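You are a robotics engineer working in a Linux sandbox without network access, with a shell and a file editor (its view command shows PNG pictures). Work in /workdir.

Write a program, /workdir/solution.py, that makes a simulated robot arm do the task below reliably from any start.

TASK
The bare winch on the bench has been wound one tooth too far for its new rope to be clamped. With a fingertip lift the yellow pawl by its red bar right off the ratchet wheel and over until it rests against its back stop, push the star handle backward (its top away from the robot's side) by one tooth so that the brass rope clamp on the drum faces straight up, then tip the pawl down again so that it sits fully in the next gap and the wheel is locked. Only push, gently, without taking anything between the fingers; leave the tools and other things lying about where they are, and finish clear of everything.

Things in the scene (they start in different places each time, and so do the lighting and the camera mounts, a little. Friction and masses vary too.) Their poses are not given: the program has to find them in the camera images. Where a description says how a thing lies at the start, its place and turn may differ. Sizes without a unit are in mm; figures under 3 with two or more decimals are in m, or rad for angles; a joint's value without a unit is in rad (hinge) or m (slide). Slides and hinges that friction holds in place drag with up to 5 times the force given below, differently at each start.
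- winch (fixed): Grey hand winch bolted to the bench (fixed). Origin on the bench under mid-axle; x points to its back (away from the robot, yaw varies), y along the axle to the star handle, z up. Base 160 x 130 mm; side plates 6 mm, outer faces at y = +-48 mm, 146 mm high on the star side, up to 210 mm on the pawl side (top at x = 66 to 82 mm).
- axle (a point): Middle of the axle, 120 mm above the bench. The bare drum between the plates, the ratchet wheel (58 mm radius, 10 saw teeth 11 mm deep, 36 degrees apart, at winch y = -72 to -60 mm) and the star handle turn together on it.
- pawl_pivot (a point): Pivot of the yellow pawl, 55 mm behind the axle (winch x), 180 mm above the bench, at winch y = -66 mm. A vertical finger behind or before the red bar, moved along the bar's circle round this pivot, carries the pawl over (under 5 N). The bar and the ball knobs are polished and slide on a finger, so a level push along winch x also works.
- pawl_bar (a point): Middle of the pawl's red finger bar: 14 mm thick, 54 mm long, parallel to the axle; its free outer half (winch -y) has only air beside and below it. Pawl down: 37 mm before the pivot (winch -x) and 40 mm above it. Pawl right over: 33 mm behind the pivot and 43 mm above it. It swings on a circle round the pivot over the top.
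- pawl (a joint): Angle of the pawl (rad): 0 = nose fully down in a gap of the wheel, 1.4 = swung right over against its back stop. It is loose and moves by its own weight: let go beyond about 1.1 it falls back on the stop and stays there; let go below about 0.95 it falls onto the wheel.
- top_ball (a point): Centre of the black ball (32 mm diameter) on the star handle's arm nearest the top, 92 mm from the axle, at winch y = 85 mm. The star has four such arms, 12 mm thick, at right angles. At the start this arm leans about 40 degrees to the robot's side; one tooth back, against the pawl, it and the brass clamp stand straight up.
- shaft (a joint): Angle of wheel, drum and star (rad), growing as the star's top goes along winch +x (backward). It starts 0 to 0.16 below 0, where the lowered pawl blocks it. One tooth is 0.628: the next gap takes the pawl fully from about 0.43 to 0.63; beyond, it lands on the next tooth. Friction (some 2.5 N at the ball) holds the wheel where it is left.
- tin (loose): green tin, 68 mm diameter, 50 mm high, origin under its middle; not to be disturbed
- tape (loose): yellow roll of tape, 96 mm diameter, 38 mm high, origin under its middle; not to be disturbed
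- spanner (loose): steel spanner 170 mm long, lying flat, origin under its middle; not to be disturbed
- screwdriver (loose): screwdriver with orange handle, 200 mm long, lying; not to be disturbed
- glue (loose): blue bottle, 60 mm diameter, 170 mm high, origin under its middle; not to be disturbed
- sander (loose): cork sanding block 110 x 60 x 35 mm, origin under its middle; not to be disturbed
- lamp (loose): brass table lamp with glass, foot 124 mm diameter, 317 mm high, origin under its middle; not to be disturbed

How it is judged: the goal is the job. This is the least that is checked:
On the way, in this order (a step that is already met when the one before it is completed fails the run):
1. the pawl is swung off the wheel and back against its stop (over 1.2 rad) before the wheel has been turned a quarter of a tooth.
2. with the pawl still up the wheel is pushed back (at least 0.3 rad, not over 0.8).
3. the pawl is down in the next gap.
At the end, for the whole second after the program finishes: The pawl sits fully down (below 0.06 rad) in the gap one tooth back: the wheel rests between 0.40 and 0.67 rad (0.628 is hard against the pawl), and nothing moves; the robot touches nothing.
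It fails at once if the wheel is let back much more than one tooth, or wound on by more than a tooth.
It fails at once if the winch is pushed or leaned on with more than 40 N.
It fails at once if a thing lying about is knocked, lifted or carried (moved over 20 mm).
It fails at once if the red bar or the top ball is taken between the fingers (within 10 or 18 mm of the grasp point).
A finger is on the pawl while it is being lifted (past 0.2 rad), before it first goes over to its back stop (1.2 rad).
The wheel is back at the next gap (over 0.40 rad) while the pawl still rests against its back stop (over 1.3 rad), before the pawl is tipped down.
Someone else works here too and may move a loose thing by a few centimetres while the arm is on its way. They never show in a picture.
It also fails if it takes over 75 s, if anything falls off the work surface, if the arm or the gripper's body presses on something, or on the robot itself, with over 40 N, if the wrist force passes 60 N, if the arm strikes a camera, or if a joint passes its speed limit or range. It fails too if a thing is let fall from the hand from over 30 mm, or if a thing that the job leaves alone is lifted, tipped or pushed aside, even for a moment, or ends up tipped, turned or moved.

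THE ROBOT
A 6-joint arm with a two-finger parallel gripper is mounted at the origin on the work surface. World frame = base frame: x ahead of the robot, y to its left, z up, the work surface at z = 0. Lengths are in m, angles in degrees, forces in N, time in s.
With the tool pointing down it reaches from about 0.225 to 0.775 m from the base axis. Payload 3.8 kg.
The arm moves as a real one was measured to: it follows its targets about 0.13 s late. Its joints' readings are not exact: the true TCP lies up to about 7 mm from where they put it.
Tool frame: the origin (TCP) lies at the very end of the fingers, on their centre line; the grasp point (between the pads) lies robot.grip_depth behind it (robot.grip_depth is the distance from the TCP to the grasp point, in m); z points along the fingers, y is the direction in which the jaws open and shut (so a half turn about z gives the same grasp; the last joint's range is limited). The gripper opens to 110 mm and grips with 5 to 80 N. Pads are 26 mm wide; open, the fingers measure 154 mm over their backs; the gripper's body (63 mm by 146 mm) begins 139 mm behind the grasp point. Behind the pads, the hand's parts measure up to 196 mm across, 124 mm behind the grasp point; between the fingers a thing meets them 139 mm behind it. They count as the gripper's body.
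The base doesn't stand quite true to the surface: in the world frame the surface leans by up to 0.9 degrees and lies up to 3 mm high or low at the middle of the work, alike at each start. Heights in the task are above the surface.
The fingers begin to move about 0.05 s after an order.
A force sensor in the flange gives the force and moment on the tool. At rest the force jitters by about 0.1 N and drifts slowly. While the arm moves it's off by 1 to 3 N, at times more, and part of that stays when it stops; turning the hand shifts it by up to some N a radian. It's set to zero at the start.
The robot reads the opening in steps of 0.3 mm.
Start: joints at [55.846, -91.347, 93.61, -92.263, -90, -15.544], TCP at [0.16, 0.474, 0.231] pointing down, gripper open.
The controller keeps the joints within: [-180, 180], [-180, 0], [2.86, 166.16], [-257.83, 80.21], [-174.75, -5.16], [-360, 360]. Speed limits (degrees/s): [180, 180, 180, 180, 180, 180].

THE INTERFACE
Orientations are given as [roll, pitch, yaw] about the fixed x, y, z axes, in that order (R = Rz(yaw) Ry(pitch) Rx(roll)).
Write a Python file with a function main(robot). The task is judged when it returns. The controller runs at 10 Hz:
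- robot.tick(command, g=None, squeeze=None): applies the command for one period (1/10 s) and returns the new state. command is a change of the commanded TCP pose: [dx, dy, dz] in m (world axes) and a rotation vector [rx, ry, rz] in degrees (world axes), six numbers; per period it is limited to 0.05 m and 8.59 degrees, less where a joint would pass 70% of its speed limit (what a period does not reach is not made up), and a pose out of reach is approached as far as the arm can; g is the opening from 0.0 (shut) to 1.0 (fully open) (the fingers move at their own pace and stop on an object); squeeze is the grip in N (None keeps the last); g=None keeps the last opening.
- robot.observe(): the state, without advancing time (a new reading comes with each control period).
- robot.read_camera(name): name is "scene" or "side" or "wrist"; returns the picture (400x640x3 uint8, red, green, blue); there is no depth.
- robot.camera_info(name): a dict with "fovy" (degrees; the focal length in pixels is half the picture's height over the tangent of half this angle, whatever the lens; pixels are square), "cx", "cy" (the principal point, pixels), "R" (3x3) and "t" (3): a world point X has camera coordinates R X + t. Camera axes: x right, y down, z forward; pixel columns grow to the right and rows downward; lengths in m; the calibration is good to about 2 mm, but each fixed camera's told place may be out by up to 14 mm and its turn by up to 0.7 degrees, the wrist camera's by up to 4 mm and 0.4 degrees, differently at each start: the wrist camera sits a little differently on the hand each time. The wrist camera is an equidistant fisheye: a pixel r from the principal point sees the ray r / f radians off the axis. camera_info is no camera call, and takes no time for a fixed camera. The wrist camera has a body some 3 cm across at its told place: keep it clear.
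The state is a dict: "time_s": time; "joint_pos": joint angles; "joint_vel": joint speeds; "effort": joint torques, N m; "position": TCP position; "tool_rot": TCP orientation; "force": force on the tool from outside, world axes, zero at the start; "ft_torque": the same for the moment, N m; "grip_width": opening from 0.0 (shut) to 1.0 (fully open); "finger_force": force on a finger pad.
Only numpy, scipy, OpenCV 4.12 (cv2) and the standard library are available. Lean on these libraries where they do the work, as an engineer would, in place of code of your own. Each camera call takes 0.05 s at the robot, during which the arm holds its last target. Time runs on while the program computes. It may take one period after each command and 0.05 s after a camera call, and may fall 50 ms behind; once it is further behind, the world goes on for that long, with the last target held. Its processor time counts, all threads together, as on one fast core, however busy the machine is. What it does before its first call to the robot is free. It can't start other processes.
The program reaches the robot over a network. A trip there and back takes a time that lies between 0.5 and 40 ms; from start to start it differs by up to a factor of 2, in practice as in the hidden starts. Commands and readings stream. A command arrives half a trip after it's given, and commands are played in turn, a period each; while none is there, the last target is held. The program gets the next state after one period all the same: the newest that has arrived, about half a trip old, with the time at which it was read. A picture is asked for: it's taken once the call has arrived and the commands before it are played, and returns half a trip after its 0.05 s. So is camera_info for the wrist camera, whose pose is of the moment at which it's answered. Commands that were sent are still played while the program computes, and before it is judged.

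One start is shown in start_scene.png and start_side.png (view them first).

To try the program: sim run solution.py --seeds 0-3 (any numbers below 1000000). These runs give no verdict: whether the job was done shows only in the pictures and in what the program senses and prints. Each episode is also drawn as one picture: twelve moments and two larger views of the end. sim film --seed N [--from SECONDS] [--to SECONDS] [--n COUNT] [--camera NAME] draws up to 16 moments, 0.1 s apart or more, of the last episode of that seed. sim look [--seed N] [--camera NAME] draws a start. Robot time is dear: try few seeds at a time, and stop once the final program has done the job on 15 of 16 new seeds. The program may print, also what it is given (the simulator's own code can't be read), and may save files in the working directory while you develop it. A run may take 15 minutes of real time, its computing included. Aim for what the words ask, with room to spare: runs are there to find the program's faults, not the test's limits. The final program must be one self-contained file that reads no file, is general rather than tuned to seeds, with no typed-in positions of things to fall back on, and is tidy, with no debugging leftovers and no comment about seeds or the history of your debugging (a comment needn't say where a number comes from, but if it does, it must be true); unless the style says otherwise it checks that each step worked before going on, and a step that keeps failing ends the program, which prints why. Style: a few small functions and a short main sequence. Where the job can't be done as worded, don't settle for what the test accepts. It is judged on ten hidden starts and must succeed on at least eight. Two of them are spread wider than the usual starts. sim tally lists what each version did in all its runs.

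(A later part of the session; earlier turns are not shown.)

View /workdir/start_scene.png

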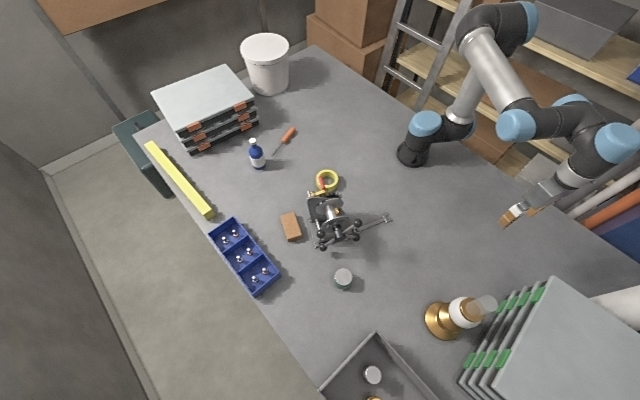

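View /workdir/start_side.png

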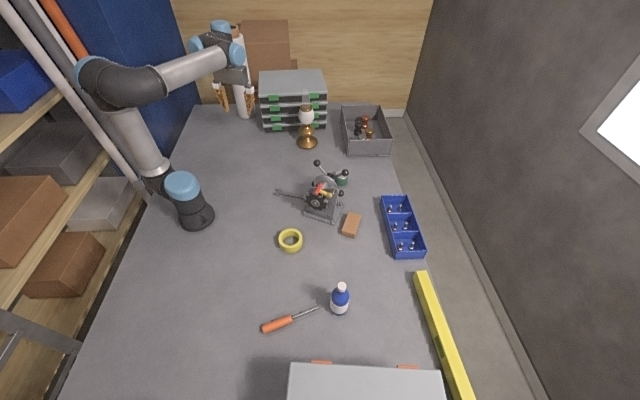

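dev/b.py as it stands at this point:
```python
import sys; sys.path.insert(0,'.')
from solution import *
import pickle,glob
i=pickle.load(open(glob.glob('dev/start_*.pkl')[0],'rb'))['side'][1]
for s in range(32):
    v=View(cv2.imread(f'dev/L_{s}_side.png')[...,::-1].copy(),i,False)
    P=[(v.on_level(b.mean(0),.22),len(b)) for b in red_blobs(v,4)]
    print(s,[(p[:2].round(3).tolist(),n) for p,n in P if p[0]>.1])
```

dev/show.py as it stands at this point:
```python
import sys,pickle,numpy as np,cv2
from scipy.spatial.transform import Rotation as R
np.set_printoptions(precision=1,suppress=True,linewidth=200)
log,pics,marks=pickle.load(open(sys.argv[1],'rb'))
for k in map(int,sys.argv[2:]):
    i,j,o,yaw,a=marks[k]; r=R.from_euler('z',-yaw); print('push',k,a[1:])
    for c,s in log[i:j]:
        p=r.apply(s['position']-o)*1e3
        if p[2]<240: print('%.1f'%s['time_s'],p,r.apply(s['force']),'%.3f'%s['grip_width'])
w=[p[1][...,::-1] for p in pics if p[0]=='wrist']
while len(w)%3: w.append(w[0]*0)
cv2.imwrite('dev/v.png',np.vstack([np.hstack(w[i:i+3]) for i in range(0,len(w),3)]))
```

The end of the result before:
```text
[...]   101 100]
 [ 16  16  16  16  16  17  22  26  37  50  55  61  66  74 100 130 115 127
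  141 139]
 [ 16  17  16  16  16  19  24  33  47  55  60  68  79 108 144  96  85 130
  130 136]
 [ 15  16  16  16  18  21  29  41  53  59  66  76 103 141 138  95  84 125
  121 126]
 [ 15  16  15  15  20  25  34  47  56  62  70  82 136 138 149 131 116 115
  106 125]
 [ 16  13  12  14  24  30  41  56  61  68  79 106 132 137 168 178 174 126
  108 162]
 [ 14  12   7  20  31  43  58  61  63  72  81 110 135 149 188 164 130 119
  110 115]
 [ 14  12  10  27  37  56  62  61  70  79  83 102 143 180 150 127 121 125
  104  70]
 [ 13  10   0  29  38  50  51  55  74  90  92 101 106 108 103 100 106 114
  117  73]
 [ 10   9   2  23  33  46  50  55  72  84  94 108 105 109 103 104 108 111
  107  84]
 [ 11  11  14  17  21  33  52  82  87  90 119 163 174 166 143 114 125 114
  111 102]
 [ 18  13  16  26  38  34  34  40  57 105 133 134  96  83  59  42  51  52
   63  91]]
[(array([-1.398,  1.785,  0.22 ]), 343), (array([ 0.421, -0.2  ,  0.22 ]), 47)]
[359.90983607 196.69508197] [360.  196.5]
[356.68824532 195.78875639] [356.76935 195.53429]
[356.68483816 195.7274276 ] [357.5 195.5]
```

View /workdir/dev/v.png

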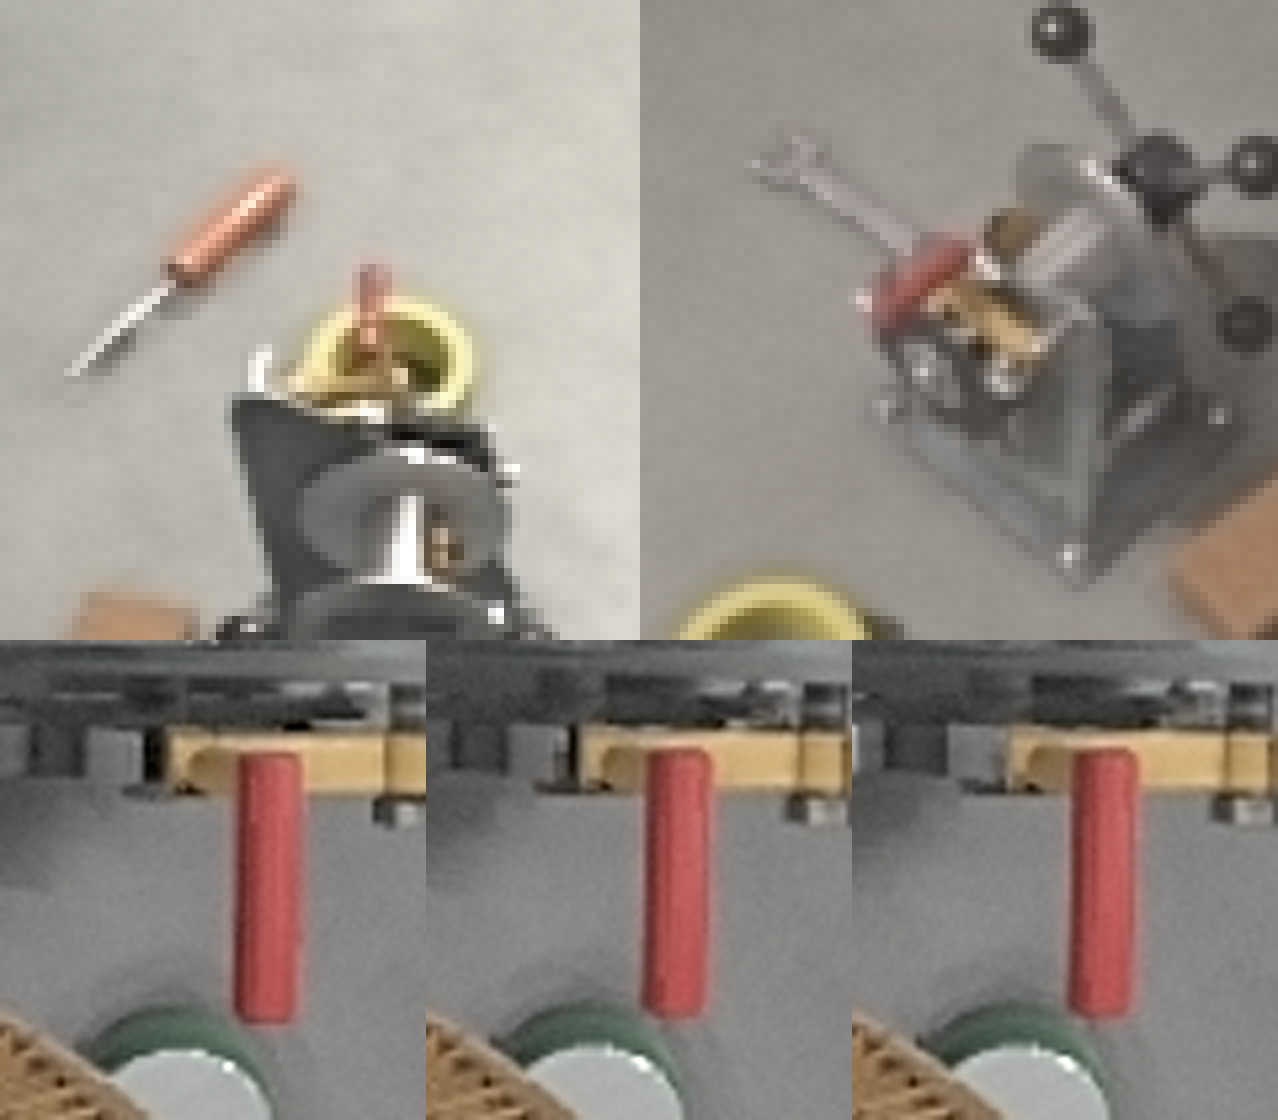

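```bash
cd /workdir; cat > solution.py <<'E'
"""Let a hand winch back by one tooth, pushing with the shut fingers only.

The fixed cameras find the red pawl bar roughly. The wrist camera then fits the winch's pose
to the bar and the black balls, and reads the pawl and shaft angles after every push.
Lengths are in m, angles in rad and forces in N; "local" means the winch's own frame.
"""
from dataclasses import dataclass
from itertools import product

import cv2
import numpy as np
from scipy import ndimage
from scipy.optimize import least_squares
from scipy.spatial.transform import Rotation

# The winch.
PIVOT_X, PIVOT_Z = 0.055, 0.180
BAR_Y, BAR_RADIUS, BAR_LENGTH = -0.087, 0.007, 0.054
BAR_ARM, BAR_DOWN = np.hypot(0.037, 0.040), np.arctan2(-0.037, 0.040)
AXLE_Z, STAR_Y, STAR_ARM, BALL_RADIUS = 0.120, 0.085, 0.092, 0.016
TOOTH, SHAFT_START = 0.628, -0.08
PAWL_STOP, PAWL_UP, PAWL_DOWN = 1.4, 1.3, 0.06

# The hand: the shut fingers form a wedge, whose broad faces do the pushing.
TIP_HALF_WIDTH, TIP_HALF_THICKNESS, WEDGE_ANGLE = 0.0075, 0.003, np.radians(21)
HAND_LENGTH = 0.34                # from the wrist to the tip
UPRIGHT_REACH = (0.27, 0.75)      # comfortable range of the wrist from the base axis

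# The plan.
TRANSIT_Z, HOVER_Z = 0.36, 0.265
VIEWPOINTS = (-0.04, -0.11, 0.32), (-0.10, -0.07, 0.29), (-0.04, -0.09, 0.32)   # local TCP places
BAR_PUSH_Y = -0.103               # on the bar's free outer half
STAND_OFF = 0.012                 # gap to a thing before and after a push
CONTACT_HEIGHT = 0.012            # of the contact above the tip at the end of a push
SLIDE = 1.5                       # how much faster the finger rises than a thing rolls up it
FORWARD_LEAN, BACKWARD_LEAN = np.radians(20), np.radians(-12)
SHAFT_AIM, SHAFT_TOLERANCE = 0.565, 0.045
TRIES = 3


class Failure(Exception):
    """A step that cannot be completed."""


# ---------------------------------------------------------------- geometry

def bar_at(pawl, y=BAR_Y):
    """Local point on the red bar's axis, by default its middle."""
    a = BAR_DOWN + pawl
    return np.array([PIVOT_X + BAR_ARM * np.sin(a), y, PIVOT_Z + BAR_ARM * np.cos(a)])


def ball_at(shaft, spoke=0):
    """Local centre of a ball of the star; spoke 0 is the top one."""
    a = shaft - TOOTH + spoke * np.pi / 2
    return np.array([STAR_ARM * np.sin(a), STAR_Y, AXLE_Z + STAR_ARM * np.cos(a)])


@dataclass
class Winch:
    origin: np.ndarray
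    yaw: float

    @classmethod
    def from_bar(cls, middle, back):
        """The winch whose lowered bar has this middle and whose local x points along `back`."""
        yaw = np.arctan2(back[1], back[0])
        return cls(middle - Rotation.from_euler("z", yaw).apply(bar_at(0)), yaw)

    def world(self, local):
        return self.origin + Rotation.from_euler("z", self.yaw).apply(local)

    def hand(self, lean=0.0):
        """Hand pointing down with its jaws along local x, the tip leading along +x by the lean."""
        return Rotation.from_euler("ZY", [self.yaw, -lean]) * Rotation.from_euler("ZX", [-np.pi / 2, np.pi])


class View:
    """A picture with its camera model."""

    def __init__(self, robot, name):
        info = robot.camera_info(name)
        self.image = robot.read_camera(name)
        self.fisheye = name == "wrist"
        self.R = np.asarray(info["R"])
        self.eye = -self.R.T @ info["t"]
        self.centre = np.array([info["cx"], info["cy"]])
        self.f = len(self.image) / 2 / np.tan(np.radians(info["fovy"]) / 2)

    def shift(self, offset):
        """Move the camera's place by an offset in its own axes."""
        self.eye = self.eye + self.R.T @ offset

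    def project(self, points):
        seen = (points - self.eye) @ self.R.T
        across, depth = seen[..., :2], seen[..., 2:]
        r = np.linalg.norm(across, axis=-1, keepdims=True) + 1e-9
        return self.centre + self.f * across / r * (np.arctan2(r, depth) if self.fisheye else r / depth)

    def on_level(self, pixel, z):
        """The world point at height z that a pixel sees."""
        u = (pixel - self.centre) / self.f
        r = np.linalg.norm(u) + 1e-9
        ray = self.R.T @ np.append(u, r / np.tan(r) if self.fisheye else 1.0)
        return self.eye + ray * (z - self.eye[2]) / ray[2]


# ---------------------------------------------------------------- motion

class Arm:
    """Smooth, force-guarded moves of the commanded TCP pose, with the fingers shut."""

    def __init__(self, robot):
        self.robot = robot
        self.camera_error = np.zeros(3)
        self.read_pose()

    def read_pose(self):
        state = self.robot.observe()
        self.position = np.array(state["position"])
        self.rotation = Rotation.from_euler("xyz", state["tool_rot"], degrees=True)

    def step(self, position, rotation):
        turn = (rotation * self.rotation.inv()).as_rotvec(degrees=True)
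        state = self.robot.tick(np.r_[position - self.position, turn], g=0.0, squeeze=20)
        self.position, self.rotation = position, rotation
        return state

    def settle(self, ticks):
        for _ in range(ticks):
            self.step(self.position, self.rotation)

    def follow(self, points, speed, force_limit, rotation=None):
        """Run through the points, stopping if the force passes the limit; return the forces felt."""
        points = np.vstack([self.position, points])
        along = np.r_[0, np.cumsum(np.linalg.norm(np.diff(points, axis=0), axis=1))]
        start = self.rotation
        turn = np.zeros(3) if rotation is None else (rotation * start.inv()).as_rotvec()
        ticks = np.arange(int(10 * max(along[-1] / speed, np.linalg.norm(turn) / 0.6)) + 3)
        pace = np.minimum(np.minimum(ticks, ticks[::-1]) + 1, 4)
        rest, felt = np.array(self.robot.observe()["force"]), []
        for share in np.cumsum(pace) / pace.sum():
            target = np.array([np.interp(share * along[-1], along, axis) for axis in points.T])
            state = self.step(target, Rotation.from_rotvec(share * turn) * start)
            felt.append(np.linalg.norm(state["force"] - rest))
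            if felt[-1] > force_limit:
                self.step(np.array(state["position"]), self.rotation)
                break
        return felt

    def move(self, points, rotation=None, speed=0.15, force_limit=12):
        """A move through free air."""
        if max(self.follow(points, speed, force_limit, rotation)) > force_limit:
            raise Failure("the hand met something on its way")

    def look(self):
        self.settle(4)
        view = View(self.robot, "wrist")
        view.shift(self.camera_error)
        self.read_pose()
        return view


# ---------------------------------------------------------------- vision

def spot_bar(robot):
    """Rough place of the bar: where both fixed cameras see most red at its height."""
    x, y = np.mgrid[0.2:0.85:0.004, -0.6:0.6:0.004]
    level = np.dstack([x, y, np.full_like(x, bar_at(0)[2])])
    score = 1.0
    for name in ("scene", "side"):
        view = View(robot, name)
        r, g, b = cv2.split(cv2.remap(view.image, view.project(level).astype(np.float32), None,
                                      cv2.INTER_LINEAR).astype(float))
        red = ndimage.gaussian_filter((r - g - np.abs(g - b)) / (r + g + b + 60), 1)
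        score = score * np.maximum(ndimage.maximum_filter(red, 11), 0.005)
    score = ndimage.gaussian_filter(score, 3)
    if score.max() < 0.001:
        raise Failure("the fixed cameras do not show the red bar")
    return level[ndimage.maximum_position(score)]


def find_bar(view, near):
    """Pixels of the two ends of the whole red bar nearest to the point, or None."""
    hue, sat, val = cv2.split(cv2.cvtColor(view.image, cv2.COLOR_RGB2HSV))
    red = (((hue < 6) | (hue > 170)) & (sat > 75) & (val > 40)).astype(np.uint8)
    red = cv2.morphologyEx(red, cv2.MORPH_CLOSE, np.ones((3, 3), np.uint8))
    best, nearest = None, 0.12
    for outline in cv2.findContours(red, cv2.RETR_EXTERNAL, cv2.CHAIN_APPROX_SIMPLE)[0]:
        m = cv2.moments(outline)
        if m["m00"] < 150:
            continue
        spread, axes = np.linalg.eigh(np.array([[m["mu20"], m["mu11"]], [m["mu11"], m["mu02"]]]) / m["m00"])
        ends = np.array([m["m10"], m["m01"]]) / m["m00"] + np.outer([-1, 1], np.sqrt(3 * spread[1]) * axes[:, 1])
        a, b = (view.on_level(end, near[2]) for end in ends)
        distance = np.linalg.norm((a + b) / 2 - near)
        if abs(np.linalg.norm(a - b) - BAR_LENGTH) < 0.010 and distance < nearest:
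            best, nearest = ends, distance
    return best


def find_ball(view, near, search, zoom=3):
    """Pixel of a dark disc of a ball's size within `search` pixels of the point, or None."""
    guess = view.project(near)
    radius = view.f * BALL_RADIUS / np.linalg.norm(near - view.eye)
    half = int(radius + 3)
    size = 2 * (half + search) + 1
    grey = cv2.getRectSubPix(cv2.cvtColor(view.image, cv2.COLOR_RGB2GRAY), (size, size), tuple(guess))
    grey = cv2.resize(grey.astype(np.float32), None, fx=zoom, fy=zoom, interpolation=cv2.INTER_CUBIC)
    slope = np.dstack(np.gradient(grey)) * zoom
    slope /= np.linalg.norm(slope, axis=2, keepdims=True) + 8
    edge = half * zoom + zoom // 2
    offset = np.dstack(np.mgrid[-edge:edge + 1, -edge:edge + 1]) / zoom
    distance = np.linalg.norm(offset, axis=2, keepdims=True) + 1e-9
    ring = np.exp(-((distance - radius) / 0.8) ** 2)
    outward = (offset / distance * ring / ring.sum()).astype(np.float32)
    _, best, _, at = cv2.minMaxLoc(cv2.matchTemplate(slope, outward, cv2.TM_CCORR))
    return guess + np.array(at) / zoom - search if best > 0.35 else None


def find_balls(views, winch, shaft, spokes, search):
    """(view, spoke, pixel) of each ball that is seen near its expected place."""
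    seen = [(v, s, find_ball(v, winch.world(ball_at(shaft, s)), search)) for v, s in product(views, spokes)]
    return [sighting for sighting in seen if sighting[2] is not None]


def ball_errors(balls, winch, shaft):
    return [view.project(winch.world(ball_at(shaft, spoke))) - pixel for view, spoke, pixel in balls]


def camera_error(arm, views):
    """The wrist camera's offset from its told place, from where it sees the orange fingertip."""
    view = views[-1]
    tip = arm.position + arm.rotation.apply([-TIP_HALF_WIDTH, 0, 0])
    left, top = view.project(tip).round().astype(int) - (20, 15)
    patches = np.array([v.image[top:top + 35, left:left + 40] for v in views], float)
    orange = ((patches[..., 0] - patches[..., 2]) / (patches.sum(axis=3) + 1)).min(axis=0)
    background, finger = np.median(orange[:5]), np.median(orange[-5:])
    if finger - background < 0.04:
        raise Failure("the wrist camera does not show the fingertip")
    labels, _ = ndimage.label(orange > (background + finger) / 2)
    rows, cols = np.nonzero(labels == np.argmax(np.bincount(labels[labels > 0])))
    apex = np.array([left + cols[rows < rows.min() + 3].mean(), top + rows.min()])
    return view.R @ (tip - view.on_level(apex, tip[2]))


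def guess_winch(view, near):
    """Winch pose from the lowered bar alone."""
    ends = find_bar(view, near)
    if ends is None:
        raise Failure("the wrist camera does not show the red bar")
    a, b = (view.on_level(end, near[2]) for end in ends)
    across = np.cross(a - b, [0, 0, 1])
    return Winch.from_bar((a + b) / 2, across * np.sign(across @ near))


def fit_winch(views, winch):
    """Winch pose that best explains the lowered bar and the balls in all views."""
    bars = [(view, find_bar(view, winch.world(bar_at(0)))) for view in views]
    bars = [(view, ends.mean(axis=0)) for view, ends in bars if ends is not None]

    def errors(x, balls):
        trial = Winch(x[:3], x[3])
        return np.ravel(ball_errors(balls, trial, x[4]) + [v.project(trial.world(bar_at(0))) - p for v, p in bars])

    shaft = SHAFT_START
    for spokes, search in ((range(2), 22), (range(4), 5)):
        balls = find_balls(views, winch, shaft, spokes, search)
        if len(balls) < 3 or not bars:
            raise Failure("the wrist camera does not show the bar and the star's balls")
        fit = least_squares(errors, [*winch.origin, winch.yaw, shaft], args=(balls,), loss="cauchy")
        winch, shaft = Winch(fit.x[:3], fit.x[3]), fit.x[4]
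    if np.median(np.abs(fit.fun)) > 1.5 or abs(winch.origin[2]) > 0.025 or abs(shaft - SHAFT_START) > 0.2:
        raise Failure("the pictures do not fit the winch")
    return winch


def read_pawl(view, winch):
    """The pawl angle, or None if the bar is not seen."""
    ends = find_bar(view, winch.world(bar_at(PAWL_STOP / 2)))
    if ends is None:
        return None
    return least_squares(lambda x: view.project(winch.world(bar_at(x[0]))) - ends.mean(axis=0), [PAWL_STOP / 2]).x[0]


def read_shaft(view, winch):
    """The shaft angle that the most balls agree with, or None if fewer than two do."""
    best, most = None, 1
    for guess in np.arange(-0.2, 1.0, 0.15):
        balls = find_balls([view], winch, guess, range(4), 9)
        if len(balls) > most:
            fit = least_squares(lambda x: np.ravel(ball_errors(balls, winch, x[0])), [guess], loss="cauchy")
            agreeing = np.sum(np.linalg.norm(fit.fun.reshape(-1, 2), axis=1) < 2.5)
            if agreeing > most:
                best, most = fit.x[0], agreeing
    return best


def inspect(arm, winch):
    """Go to the last viewpoint and read the pawl angle and the shaft angle."""
    arm.move(winch.world(VIEWPOINTS[-1]), winch.hand())
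    for _ in range(TRIES):
        view = arm.look()
        pawl, shaft = read_pawl(view, winch), read_shaft(view, winch)
        if pawl is not None and shaft is not None:
            print(f"pawl {pawl:.3f} rad, shaft {shaft:.3f} rad")
            return pawl, shaft
    raise Failure("the pawl and the star cannot be seen")


# ---------------------------------------------------------------- pushes

def plan_push(winch, centre_at, radius, start, end):
    """TCP path and hand lean that carry a round thing along its arc from one angle to another.

    The finger rises faster than the thing rolls up its face, so that friction helps the push.
    The lean stands the pushing face about upright, as far as the arm's reach allows.
    """
    sense = np.sign(end - start)
    arc_radius = np.linalg.norm(centre_at(np.pi) - centre_at(0)) / 2
    angles = np.linspace(start - sense * STAND_OFF / arc_radius, end, 16)
    centres = np.array([centre_at(a) for a in angles])
    reach = np.hypot(*winch.world(centres - [sense * (radius + STAND_OFF), 0, 0]).T[:2])
    lean = np.clip(FORWARD_LEAN if sense > 0 else BACKWARD_LEAN,
                   (reach.max() - UPRIGHT_REACH[1]) / HAND_LENGTH, (reach.min() - UPRIGHT_REACH[0]) / HAND_LENGTH)
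    heights = CONTACT_HEIGHT + SLIDE * radius * np.abs(end - angles)
    sideways = TIP_HALF_THICKNESS + heights * np.tan(WEDGE_ANGLE) + radius * np.cos(WEDGE_ANGLE)
    tip_to_centre = np.c_[sense * sideways, np.zeros_like(heights), heights - radius * np.sin(WEDGE_ANGLE)]
    return winch.world(centres - Rotation.from_euler("y", -lean).apply(tip_to_centre)), lean


def push(arm, winch, centre_at, radius, start, end, speed, force_limit):
    """Come down beside a thing, push it along its arc and lift clear; return the forces felt."""
    path, lean = plan_push(winch, centre_at, radius, start, end)
    hover = winch.origin[2] + HOVER_Z
    arm.move([*path[0, :2], hover], winch.hand(lean))
    arm.move(path[0], speed=0.07, force_limit=8)
    arm.settle(2)
    felt = arm.follow(path, speed, force_limit)
    arm.settle(2)
    clear = arm.position + winch.world((np.sign(start - end) * STAND_OFF, 0, 0)) - winch.origin
    arm.move([clear, [*clear[:2], hover]], speed=0.08, force_limit=max(felt) + 10)
    return felt


def push_pawl(arm, winch, start, end):
    return push(arm, winch, lambda a: bar_at(a, BAR_PUSH_Y), BAR_RADIUS, start, end, 0.025, 8)


def push_star(arm, winch, start, end, speed, force_limit):
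    return push(arm, winch, ball_at, BALL_RADIUS, start, end, speed, force_limit)


# ---------------------------------------------------------------- steps

def survey(arm, bar):
    """Go over the winch and measure its pose."""
    winch = Winch.from_bar(bar, back=bar)
    first = winch.world(VIEWPOINTS[0])
    arm.move([[*arm.position[:2], TRANSIT_Z], [*first[:2], TRANSIT_Z], first], winch.hand(), speed=0.22)
    views = [arm.look()]
    winch = guess_winch(views[0], bar)
    for place in VIEWPOINTS[1:]:
        arm.move(winch.world(place), winch.hand())
        views.append(arm.look())
    arm.camera_error = camera_error(arm, views)
    for view in views:
        view.shift(arm.camera_error)
    return fit_winch(views, guess_winch(views[-1], winch.world(bar_at(0))))


def lift_pawl(arm, winch):
    """Carry the pawl past its balance until it rests on its back stop; return the shaft angle."""
    pawl = 0.0
    for attempt in range(TRIES):
        push_pawl(arm, winch, pawl, PAWL_UP + 0.08 * attempt)
        pawl, shaft = inspect(arm, winch)
        if pawl > PAWL_UP:
            return shaft
    raise Failure("the pawl does not stay against its back stop")


def turn_back(arm, winch, shaft):
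    """Push the star until the next gap is under the pawl; return the wheel's drag at the ball."""
    bias, drag, force_limit = 0.0, 0.0, 24
    for _ in range(TRIES):
        felt = push_star(arm, winch, shaft + bias, SHAFT_AIM + bias, 0.02, force_limit)
        drag = max(drag, np.percentile(felt, 75))
        pawl, shaft = inspect(arm, winch)
        if pawl < PAWL_UP:
            raise Failure("the pawl fell while the wheel was turned")
        if abs(shaft - SHAFT_AIM) < SHAFT_TOLERANCE:
            return drag
        if max(felt) <= force_limit:
            bias = np.clip(bias + SHAFT_AIM - shaft, -0.1, 0.1)
    raise Failure("the wheel does not come to the next gap")


def lower_pawl(arm, winch):
    """Tip the pawl forward so that it settles in the gap; return the shaft angle."""
    pawl = PAWL_STOP
    for attempt in range(TRIES):
        push_pawl(arm, winch, pawl, max(pawl - 0.7 - 0.1 * attempt, 0.0))
        pawl, shaft = inspect(arm, winch)
        if pawl < PAWL_DOWN:
            return shaft
    raise Failure("the pawl does not sit fully in the gap")


def seat_wheel(arm, winch, shaft, drag):
    """Ease the wheel up to the lowered pawl, where the rope clamp stands straight up."""
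    for attempt in range(TRIES):
        push_star(arm, winch, shaft, TOOTH + 0.04, 0.005, drag + 3 * (attempt + 1))
        pawl, shaft = inspect(arm, winch)
        if pawl > PAWL_DOWN or shaft > TOOTH + 0.05:
            raise Failure("the pawl does not hold the wheel")
        if shaft > TOOTH - 0.035:
            return
    raise Failure("the wheel stops short of the pawl")


def main(robot):
    arm = Arm(robot)
    try:
        winch = survey(arm, spot_bar(robot))
        shaft = lift_pawl(arm, winch)
        drag = turn_back(arm, winch, shaft)
        shaft = lower_pawl(arm, winch)
        seat_wheel(arm, winch, shaft, drag)
        print("Done: the wheel is locked one tooth back.")
    except Failure as why:
        print(f"Stopped: {why}.")
E
for s in $(seq 8 31); do f=$(sim look --seed $s --camera scene | awk '{print $2}'); cp $f dev/L_${s}_scene.png; done
cat > dev/b.py <<'E'
import sys; sys.path.insert(0,'.')
import solution
from solution import *
import pickle,glob,time
d=pickle.load(open(glob.glob('dev/start_*.pkl')[0],'rb'))
mp=ndimage.maximum_position
def spy(s):
    p=mp(s); t=s.copy(); t[max(p[0]-25,0):p[0]+25,max(p[1]-25,0):p[1]+25]=0; print('%.4f second %.4f'%(s.max(),t.max()),end=' '); return p
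ndimage.maximum_position=spy
class F:
    def camera_info(s,n): return d[n][1]
    def read_camera(s,n): return cv2.imread(f'dev/L_{k}_{n}.png')[...,::-1].copy()
for k in range(32):
    try: print(k,spot_bar(F()).round(3))
    except Failure as e: print(k,e)
class G:
    def __init__(s,p): s.p={q[0]:q for q in p[:2]}
    def camera_info(s,n): return s.p[n][2]
    def read_camera(s,n): return s.p[n][1]
for f in glob.glob('dev/log_*'): t=time.time();print(f,spot_bar(G(pickle.load(open(f,'rb'))[1])),time.time()-t)
E
python3 dev/b.py
```

```text
0.0177 second 0.0012 0 [0.664 0.008 0.22 ]
0.0235 second 0.0017 1 [0.632 0.12  0.22 ]
0.0119 second 0.0006 2 [ 0.512 -0.088  0.22 ]
0.0145 second 0.0010 3 [ 0.504 -0.072  0.22 ]
0.0158 second 0.0008 4 [ 0.596 -0.2    0.22 ]
0.0186 second 0.0030 5 [0.604 0.176 0.22 ]
0.0179 second 0.0006 6 [ 0.592 -0.192  0.22 ]
0.0185 second 0.0011 7 [0.576 0.104 0.22 ]
0.0060 second 0.0005 8 [ 0.524 -0.224  0.22 ]
0.0126 second 0.0015 9 [ 0.568 -0.152  0.22 ]
0.0102 second 0.0010 10 [0.628 0.044 0.22 ]
0.0059 second 0.0008 11 [ 0.424 -0.216  0.22 ]
0.0069 second 0.0006 12 [ 0.532 -0.008  0.22 ]
0.0163 second 0.0009 13 [0.576 0.    0.22 ]
0.0182 second 0.0012 14 [ 0.556 -0.068  0.22 ]
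0.0179 second 0.0008 15 [ 0.492 -0.04   0.22 ]
0.0127 second 0.0005 16 [ 0.492 -0.152  0.22 ]
0.0165 second 0.0012 17 [ 0.532 -0.108  0.22 ]
0.0140 second 0.0016 18 [0.612 0.068 0.22 ]
0.0126 second 0.0006 19 [ 0.528 -0.172  0.22 ]
0.0067 second 0.0023 20 [ 0.476 -0.116  0.22 ]
0.0210 second 0.0012 21 [ 0.62  -0.132  0.22 ]
0.0086 second 0.0007 22 [ 0.612 -0.264  0.22 ]
0.0152 second 0.0010 23 [ 0.544 -0.012  0.22 ]
0.0121 second 0.0012 24 [0.54  0.028 0.22 ]
0.0153 second 0.0010 25 [ 0.592 -0.184  0.22 ]
0.0198 second 0.0010 26 [ 0.528 -0.216  0.22 ]
0.0217 second 0.0013 27 [ 0.604 -0.24   0.22 ]
0.0229 second 0.0005 28 [ 0.484 -0.168  0.22 ]
0.0168 second 0.0011 29 [ 0.58  -0.064  0.22 ]
0.0162 second 0.0006 30 [ 0.58 -0.08  0.22]
0.0172 second 0.0016 31 [ 0.612 -0.272  0.22 ]
0.0228 second 0.0018 dev/log_02914.pkl [0.644 0.12  0.22 ] 0.17967700958251953
0.0155 second 0.0008 dev/log_69354.pkl [ 0.612 -0.256  0.22 ] 0.1505899429321289
0.0178 second 0.0013 dev/log_19786.pkl [0.664 0.004 0.22 ] 0.13222289085388184
0.0069 second 0.0008 dev/log_64024.pkl [ 0.412 -0.216  0.22 ] 0.09735846519470215
```

```bash
cd /workdir; cat solution.py dev/tail.py > dev/try.py; sim run dev/try.py --seeds 11,31,5,20 | tee dev/out
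cat > dev/f.py <<'E'
import sys,pickle,numpy as np
np.set_printoptions(precision=1,suppress=True,linewidth=200)
for f in sys.argv[1:]:
    log,pics,marks=pickle.load(open(f,'rb'))
    J=np.array([s['joint_pos'] for c,s in log]); print(f,marks[0][2].round(3).tolist(),round(marks[0][3],2),J.min(0),J.max(0))
    print('  peaks',[round(max(np.linalg.norm(s['force']-log[i+20][1]['force']) for c,s in log[i+20:j]),1).item() for i,j,*_ in marks])
E
python3 dev/f.py $(grep -o '/workdir/dev/log.*' dev/out)
```

```text
seed 11: ran (50.56 s, 0.94 s of it while the program computed)
  peaks (forces smoothed over 0.04 s; joint_speed as a share of its limit): {'wrist_N': 14.72, 'joint_speed': 0.34}
  printed:
    pawl 1.378 rad, shaft -0.150 rad
    pawl 1.381 rad, shaft 0.539 rad
    pawl -0.008 rad, shaft 0.539 rad
    pawl -0.009 rad, shaft 0.627 rad
    Done: the wheel is locked one tooth back.
    /workdir/dev/log_64024.pkl
seed 31: ran (48.03 s, 0.82 s of it while the program computed)
  peaks (forces smoothed over 0.04 s; joint_speed as a share of its limit): {'wrist_N': 11.44, 'joint_speed': 0.37}
  printed:
    pawl 1.400 rad, shaft -0.078 rad
    pawl 1.398 rad, shaft 0.603 rad
    pawl 0.003 rad, shaft 0.603 rad
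    pawl 0.004 rad, shaft 0.634 rad
    Done: the wheel is locked one tooth back.
    /workdir/dev/log_50092.pkl
seed 5: ran (48.54 s, 1.22 s of it while the program computed)
  peaks (forces smoothed over 0.04 s; joint_speed as a share of its limit): {'wrist_N': 13.26, 'joint_speed': 0.32}
  printed:
    pawl 1.414 rad, shaft -0.152 rad
    pawl 1.410 rad, shaft 0.583 rad
    pawl 0.015 rad, shaft 0.583 rad
    pawl 0.012 rad, shaft 0.633 rad
    Done: the wheel is locked one tooth back.
    /workdir/dev/log_81545.pkl
seed 20: ran (48.69 s, 0.87 s of it while the program computed)
  peaks (forces smoothed over 0.04 s; joint_speed as a share of its limit): {'wrist_N': 14.54, 'joint_speed': 0.32}
  printed:
    pawl 1.393 rad, shaft -0.109 rad
    pawl 1.394 rad, shaft 0.578 rad
    pawl 0.002 rad, shaft 0.578 rad
    pawl 0.002 rad, shaft 0.641 rad
    Done: the wheel is locked one tooth back.
    /workdir/dev/log_07072.pkl
seed 5 drawn, picture: /workdir/pics/film_15_5.png
seed 11 drawn, picture: /workdir/pics/film_15_11.png
seed 20 drawn, picture: /workdir/pics/film_15_20.png
seed 31 drawn, picture: /workdir/pics/film_15_31.png
4 run
/workdir/dev/log_64024.pkl [0.465, -0.127, 0.0] -0.79 [ -50.1 -119.2   68.  -127.4 -101.9 -112.5] [ 55.8 -74.7 126.5 -64.8 -89.9 -14.5]
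  peaks [1.5, 11.2, 1.9, 14.4]
/workdir/dev/log_50092.pkl [0.603, -0.179, 0.004] -0.22 [ -43.3 -109.3   36.3 -131.2  -90.  -119.1] [ 55.8 -52.3 119.2 -69.5 -79.9 -14.9]
  peaks [1.3, 5.3, 1.4, 11.7]
/workdir/dev/log_81545.pkl [0.548, 0.229, 0.006] 0.67 [  -6.5 -109.5   35.2 -126.7  -91.2 -133.2] [ 55.8 -52.3 126.  -71.  -76.  -15.6]
  peaks [2.0, 6.6, 1.8, 13.9]
/workdir/dev/log_07072.pkl [0.477, -0.012, 0.005] -0.21 [ -36.9 -118.4   59.9 -125.8  -93.  -113.8] [ 55.8 -69.1 132.1 -68.7 -81.6 -15.5]
  peaks [2.1, 9.5, 1.5, 15.6]
```

View /workdir/pics/film_15_5.png

```bash
cd /workdir; python3 dev/show.py dev/log_50092.pkl 1 | sed -n '14,75p'; sim film --seed 11 --from 9 --to 36 --n 16 --camera wrist
```

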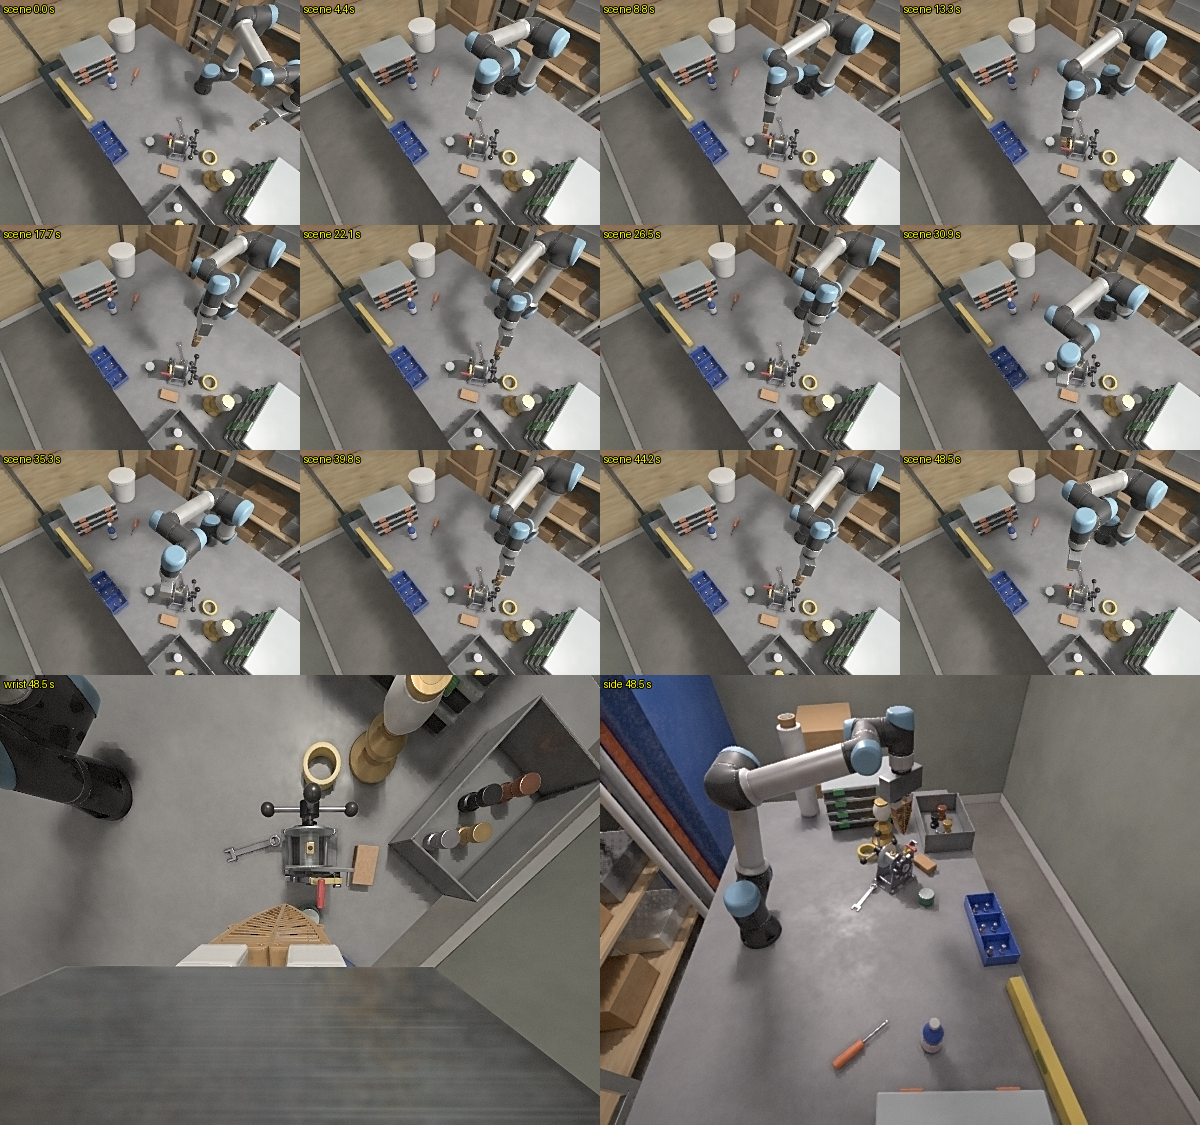

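```text
20.9 [-87.7  85.  152.6] [-1.5  0.3  0. ] 0.005
21.0 [-87.7  85.  149.6] [-1.3  0.5 -0.5] 0.005
21.1 [-87.7  85.  148.4] [-1.1 -0.1  0.1] 0.005
21.2 [-87.7  85.  148.2] [-1.2 -0.2  0.1] 0.005
21.3 [-87.6  85.  148.4] [-1.2  0.1  0. ] 0.005
21.4 [-87.2  85.  149. ] [-1.5  0.1  0.1] 0.005
21.5 [-86.5  85.  149.9] [-1.5  0.2 -0.1] 0.005
21.6 [-85.5  85.  151.3] [-3.  -0.1 -0.5] 0.005
21.7 [-84.8  85.  152.5] [-5.   0.1 -1.7] 0.005
21.8 [-83.6  85.  154.1] [-4.9  0.6 -1.4] 0.005
21.9 [-82.3  85.  155.7] [-4.8  0.1 -1.7] 0.005
22.0 [-81.1  85.1 157.4] [-5.2 -0.1 -1.8] 0.005
22.1 [-79.8  85.1 159. ] [-5.1  0.3 -1.3] 0.005
22.2 [-78.5  85.1 160.5] [-4.9  0.2 -1.8] 0.005
22.3 [-77.1  85.1 162.1] [-4.8  0.1 -1.7] 0.005
22.4 [-75.8  85.1 163.6] [-4.9  0.  -1.4] 0.005
22.5 [-74.4  85.1 165.1] [-4.8 -0.2 -1.2] 0.005
22.6 [-73.   85.1 166.6] [-4.9 -0.1 -1.5] 0.005
22.7 [-71.6  85.1 168.1] [-4.6  0.3 -1.7] 0.005
22.8 [-70.1  85.  169.6] [-4.8  0.1 -1.3] 0.005
22.9 [-68.6  85.  171.1] [-5.6  0.2 -0.8] 0.005
23.0 [-67.2  85.  172.4] [-5.4 -0.1 -1.3] 0.005
23.1 [-65.7  85.  173.8] [-6.4 -0.1  0.4] 0.005
23.2 [-64.1  85.1 175.1] [-4.8  0.3 -1.9] 0.005
23.3 [-62.6  85.1 176.4] [-4.6  0.2 -1.6] 0.005
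23.4 [-61.   85.1 177.7] [-4.4 -0.  -1.5] 0.005
23.5 [-59.4  85.1 179. ] [-4.6  0.2 -1.9] 0.005
23.6 [-57.8  85.1 180.3] [-4.6 -0.  -1.4] 0.005
23.7 [-56.1  85.1 181.5] [-5.2  0.6 -1.5] 0.005
23.8 [-54.5  85.1 182.7] [-4.9  0.2 -1.1] 0.005
23.9 [-52.8  85.1 183.8] [-4.8  0.  -1.3] 0.005
24.0 [-51.1  85.1 185. ] [-4.7  0.3 -1.7] 0.005
24.1 [-49.4  85.1 186.1] [-4.8  0.4 -0.9] 0.005
24.2 [-47.7  85.1 187.1] [-5.   0.2 -1.5] 0.005
24.3 [-45.9  85.1 188.2] [-4.4  0.1 -1.2] 0.005
24.4 [-44.1  85.1 189.2] [-4.7  0.3 -1.1] 0.005
24.5 [-42.3  85.1 190.2] [-4.8  0.3 -1.5] 0.005
24.6 [-40.5  85.  191.2] [-5.7 -0.1 -1.1] 0.005
24.7 [-38.7  85.1 192.1] [-5.1  0.  -1. ] 0.005
24.8 [-36.9  85.  193. ] [-5.   0.  -1.4] 0.005
24.9 [-35.   85.  193.9] [-4.   0.4 -1.4] 0.005
25.0 [-33.2  85.1 194.7] [-4.5  0.  -1.3] 0.005
25.1 [-31.3  85.1 195.5] [-5.   0.2 -1.4] 0.005
25.2 [-29.4  85.1 196.2] [-4.9 -0.1 -1.3] 0.005
25.3 [-27.7  85.1 196.8] [-4.9  0.  -1.2] 0.005
25.4 [-26.4  85.1 197.3] [-5.3 -0.2 -1.4] 0.005
25.5 [-25.7  85.1 197.6] [-5.1  0.1 -1. ] 0.005
25.6 [-25.3  85.1 197.7] [-5.  -0.1 -1.1] 0.005
25.7 [-25.3  85.1 197.7] [-4.5  0.2 -1.3] 0.005
25.8 [-26.1  85.  198.1] [-1.  -0.   0.1] 0.005
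25.9 [-29.1  85.  198.1] [-0.8 -0.1 -0.1] 0.005
26.0 [-33.5  85.  198.9] [-1.4  0.  -1.2] 0.005
26.1 [-36.2  85.  203.5] [-1.5  0.  -0.9] 0.005
26.2 [-36.7  85.  211.5] [-1.1 -0.3 -0.4] 0.005
26.3 [-36.7  85.  220.1] [-1.3  0.3  0.3] 0.005
26.4 [-36.8  85.  228.8] [-1.   0.2  0. ] 0.005
26.5 [-36.8  85.  237.5] [-1.1 -0.2 -0.4] 0.005
picture: /workdir/pics/part_0_11.png
```

```bash
cd /workdir; python3 - <<'E'
s=open('solution.py').read()
s=s.replace("STAND_OFF = 0.012                 # gap to a thing before and after a push","STAND_OFF = 0.009                 # level gap to the pushing path before and after a push\nRUN_UP = 0.010                    # length of arc that the finger follows before it touches")
s=s.replace("start - sense * STAND_OFF / arc_radius","start - sense * RUN_UP / arc_radius")
s=s.replace("(radius + STAND_OFF), 0, 0]).T","(radius + STAND_OFF), 0, 0]).T")
s=s.replace('''    hover = winch.origin[2] + HOVER_Z
    arm.move([*path[0, :2], hover], winch.hand(lean))
    arm.move(path[0], speed=0.07, force_limit=8)
''','''    hover = winch.origin[2] + HOVER_Z
    away = winch.world((np.sign(start - end) * STAND_OFF, 0, 0)) - winch.origin
    beside = path[0] + away
    arm.move([*beside[:2], hover], winch.hand(lean))
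    arm.move(beside, speed=0.07, force_limit=8)
''').replace('''    clear = arm.position + winch.world((np.sign(start - end) * STAND_OFF, 0, 0)) - winch.origin
''','''    clear = arm.position + away
''').replace("0.565, 0.045","0.55, 0.06")
open('solution.py','w').write(s)
E
cat > dev/fault.py <<'E'

_ps,_pp=push_star,push_pawl; _n=[0,0]
def push_star(arm,w,a,b,*r):
    _n[0]+=1
    return _ps(arm,w,a,b+(0.12 if _n[0]==1 else 0),*r)
def push_pawl(arm,w,a,b):
    _n[1]+=1
    return _pp(arm,w,a,0.7 if _n[1]==1 else b)
E
cat solution.py dev/fault.py dev/tail.py > dev/try.py; sim run dev/try.py --seeds 4,12 | tee dev/out; python3 dev/f.py $(grep -o '/workdir/dev/log.*' dev/out)
```

View /workdir/pics/part_0_11.png

```text
seed 4: stopped at 75.00 s: out of time (75.0 s, 1.23 s of it while the program computed)
  peaks (forces smoothed over 0.04 s; joint_speed as a share of its limit): {'wrist_N': 11.35, 'joint_speed': 0.29}
  printed:
    pawl 0.008 rad, shaft -0.137 rad
    pawl 1.406 rad, shaft -0.137 rad
    pawl 1.402 rad, shaft 0.679 rad
    pawl 1.402 rad, shaft 0.453 rad
    pawl 1.400 rad, shaft 0.556 rad
    pawl 0.009 rad, shaft 0.556 rad
    /workdir/dev/log_73849.pkl
seed 12: stopped at 75.00 s: out of time (75.0 s, 1.23 s of it while the program computed)
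  peaks (forces smoothed over 0.04 s; joint_speed as a share of its limit): {'wrist_N': 10.39, 'joint_speed': 0.37}
  printed:
    pawl 0.001 rad, shaft -0.116 rad
    pawl 1.379 rad, shaft -0.114 rad
    pawl 1.379 rad, shaft 0.645 rad
    pawl 1.379 rad, shaft 0.469 rad
    pawl 1.378 rad, shaft 0.510 rad
    pawl 0.001 rad, shaft 0.510 rad
    /workdir/dev/log_65647.pkl
seed 4 drawn, picture: /workdir/pics/film_17_4.png
seed 12 drawn, picture: /workdir/pics/film_17_12.png
2 run
/workdir/dev/log_73849.pkl [0.551, -0.112, 0.001] 0.19 [ -43.2 -116.2   32.9 -121.7  -95.  -142.2] [ 55.8 -50.9 130.4 -66.  -73.9 -15.5]
  peaks [1.3, 1.7, 7.5, 7.6, 10.3, 1.6, 12.1]
/workdir/dev/log_65647.pkl [0.557, 0.08, 0.008] -0.39 [ -18.3 -104.2   47.6 -127.7 -101.9 -108.7] [ 55.8 -61.1 117.5 -64.6 -85.6 -15.6]
  peaks [2.3, 1.6, 9.0, 7.8, 7.9, 1.5, 10.7]
```

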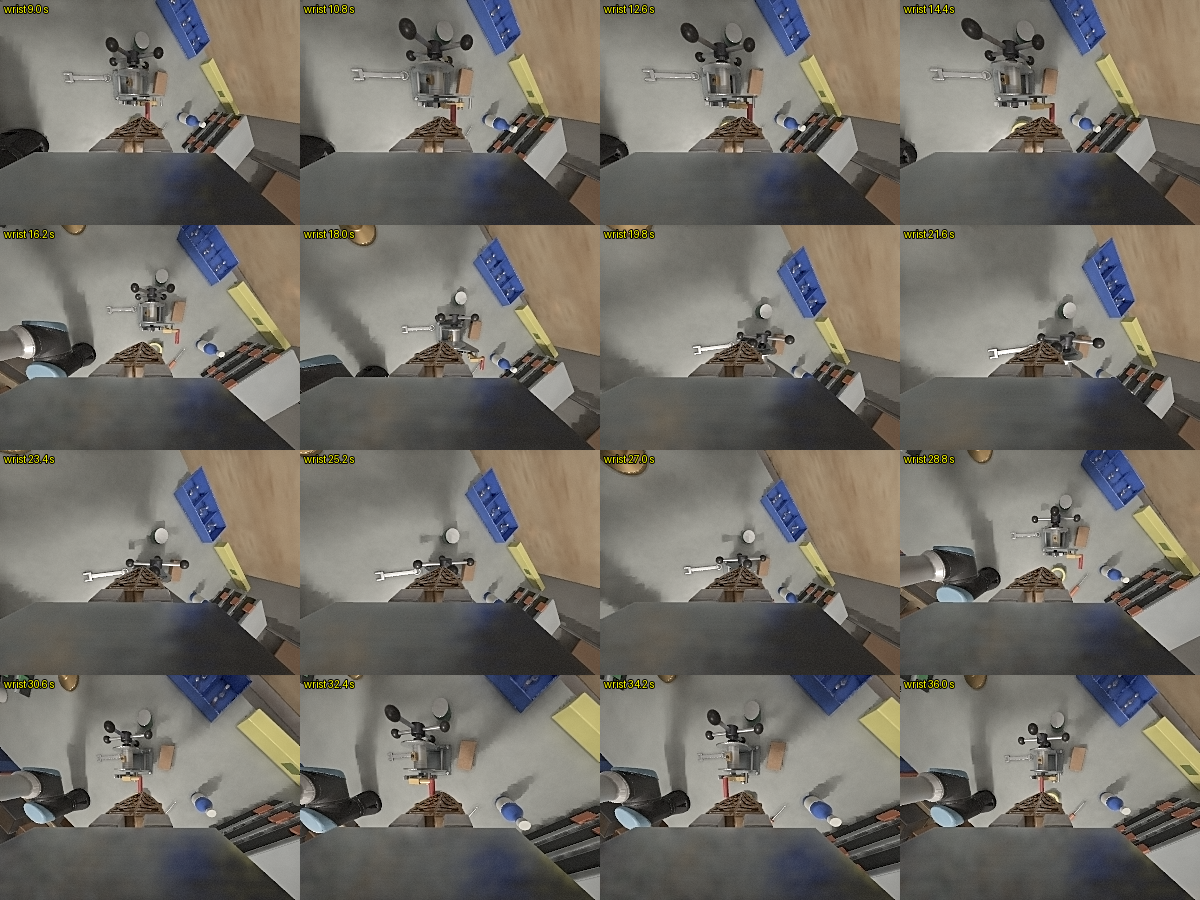

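```bash
cd /workdir; python3 - <<'E'
s=open('solution.py').read()
s=s.replace("speed=0.15, force_limit=12","speed=0.2, force_limit=12").replace("winch.hand(), speed=0.22)","winch.hand())")
s=s.replace("TRIES = 3\n","TRIES = 3\nLATEST_SEATING = 60               # s; a seating push begun later might not end in time\n")
s=s.replace('''    for attempt in range(TRIES):
        push_star(arm, winch, shaft, TOOTH''','''    for attempt in range(TRIES):
        if arm.robot.observe()["time_s"] > LATEST_SEATING:
            raise Failure("the pawl is down in the next gap, but no time is left to ease the wheel up to it")
        push_star(arm, winch, shaft, TOOTH''')
open('solution.py','w').write(s)
E
sim run solution.py --seeds 100-107
```

```text
seed 100: ran (48.62 s, 0.82 s of it while the program computed)
  peaks (forces smoothed over 0.04 s; joint_speed as a share of its limit): {'wrist_N': 18.03, 'joint_speed': 0.36}
  printed:
    pawl 1.404 rad, shaft -0.102 rad
    pawl 1.399 rad, shaft 0.568 rad
    pawl 0.003 rad, shaft 0.568 rad
    pawl 0.004 rad, shaft 0.634 rad
    Done: the wheel is locked one tooth back.
seed 101: ran (50.52 s, 0.89 s of it while the program computed)
  peaks (forces smoothed over 0.04 s; joint_speed as a share of its limit): {'wrist_N': 10.67, 'joint_speed': 0.38}
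  printed:
    pawl 1.383 rad, shaft -0.050 rad
    pawl 1.380 rad, shaft 0.519 rad
    pawl -0.005 rad, shaft 0.520 rad
    pawl -0.003 rad, shaft 0.636 rad
    Done: the wheel is locked one tooth back.
seed 102: ran (50.58 s, 0.77 s of it while the program computed)
  peaks (forces smoothed over 0.04 s; joint_speed as a share of its limit): {'wrist_N': 7.76, 'joint_speed': 0.38}
  printed:
    pawl 1.383 rad, shaft -0.163 rad
    pawl 1.381 rad, shaft 0.539 rad
    pawl 0.002 rad, shaft 0.539 rad
    pawl 0.003 rad, shaft 0.628 rad
    Done: the wheel is locked one tooth back.
seed 103: ran (47.9 s, 0.87 s of it while the program computed)
  peaks (forces smoothed over 0.04 s; joint_speed as a share of its limit): {'wrist_N': 12.85, 'joint_speed': 0.35}
  printed:
    pawl 1.397 rad, shaft -0.052 rad
    pawl 1.394 rad, shaft 0.570 rad
    pawl 0.008 rad, shaft 0.575 rad
    pawl 0.007 rad, shaft 0.636 rad
    Done: the wheel is locked one tooth back.
seed 104: ran (48.26 s, 0.78 s of it while the program computed)
  peaks (forces smoothed over 0.04 s; joint_speed as a share of its limit): {'wrist_N': 9.58, 'joint_speed': 0.38}
  printed:
    pawl 1.373 rad, shaft -0.117 rad
    pawl 1.374 rad, shaft 0.573 rad
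    pawl -0.006 rad, shaft 0.570 rad
    pawl -0.005 rad, shaft 0.632 rad
    Done: the wheel is locked one tooth back.
seed 105: ran (48.23 s, 0.85 s of it while the program computed)
  peaks (forces smoothed over 0.04 s; joint_speed as a share of its limit): {'wrist_N': 10.73, 'joint_speed': 0.38}
  printed:
    pawl 1.380 rad, shaft -0.111 rad
    pawl 1.380 rad, shaft 0.567 rad
    pawl -0.005 rad, shaft 0.571 rad
    pawl -0.004 rad, shaft 0.636 rad
    Done: the wheel is locked one tooth back.
seed 106: ran (49.35 s, 0.79 s of it while the program computed)
  peaks (forces smoothed over 0.04 s; joint_speed as a share of its limit): {'wrist_N': 17.37, 'joint_speed': 0.32}
  printed:
    pawl 1.415 rad, shaft -0.037 rad
    pawl 1.410 rad, shaft 0.560 rad
    pawl 0.021 rad, shaft 0.560 rad
    pawl 0.020 rad, shaft 0.642 rad
    Done: the wheel is locked one tooth back.
seed 107: ran (49.22 s, 0.99 s of it while the program computed)
  peaks (forces smoothed over 0.04 s; joint_speed as a share of its limit): {'wrist_N': 13.97, 'joint_speed': 0.37}
  printed:
    pawl 1.387 rad, shaft -0.122 rad
    pawl 1.387 rad, shaft 0.571 rad
    pawl -0.002 rad, shaft 0.567 rad
    pawl -0.002 rad, shaft 0.640 rad
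    Done: the wheel is locked one tooth back.
seed 100 drawn, picture: /workdir/pics/film_25_100.png
seed 101 drawn, picture: /workdir/pics/film_25_101.png
seed 102 drawn, picture: /workdir/pics/film_25_102.png
seed 103 drawn, picture: /workdir/pics/film_25_103.png
seed 104 drawn, picture: /workdir/pics/film_25_104.png
seed 105 drawn, picture: /workdir/pics/film_25_105.png
seed 106 drawn, picture: /workdir/pics/film_25_106.png
seed 107 drawn, picture: /workdir/pics/film_25_107.png
8 run
```

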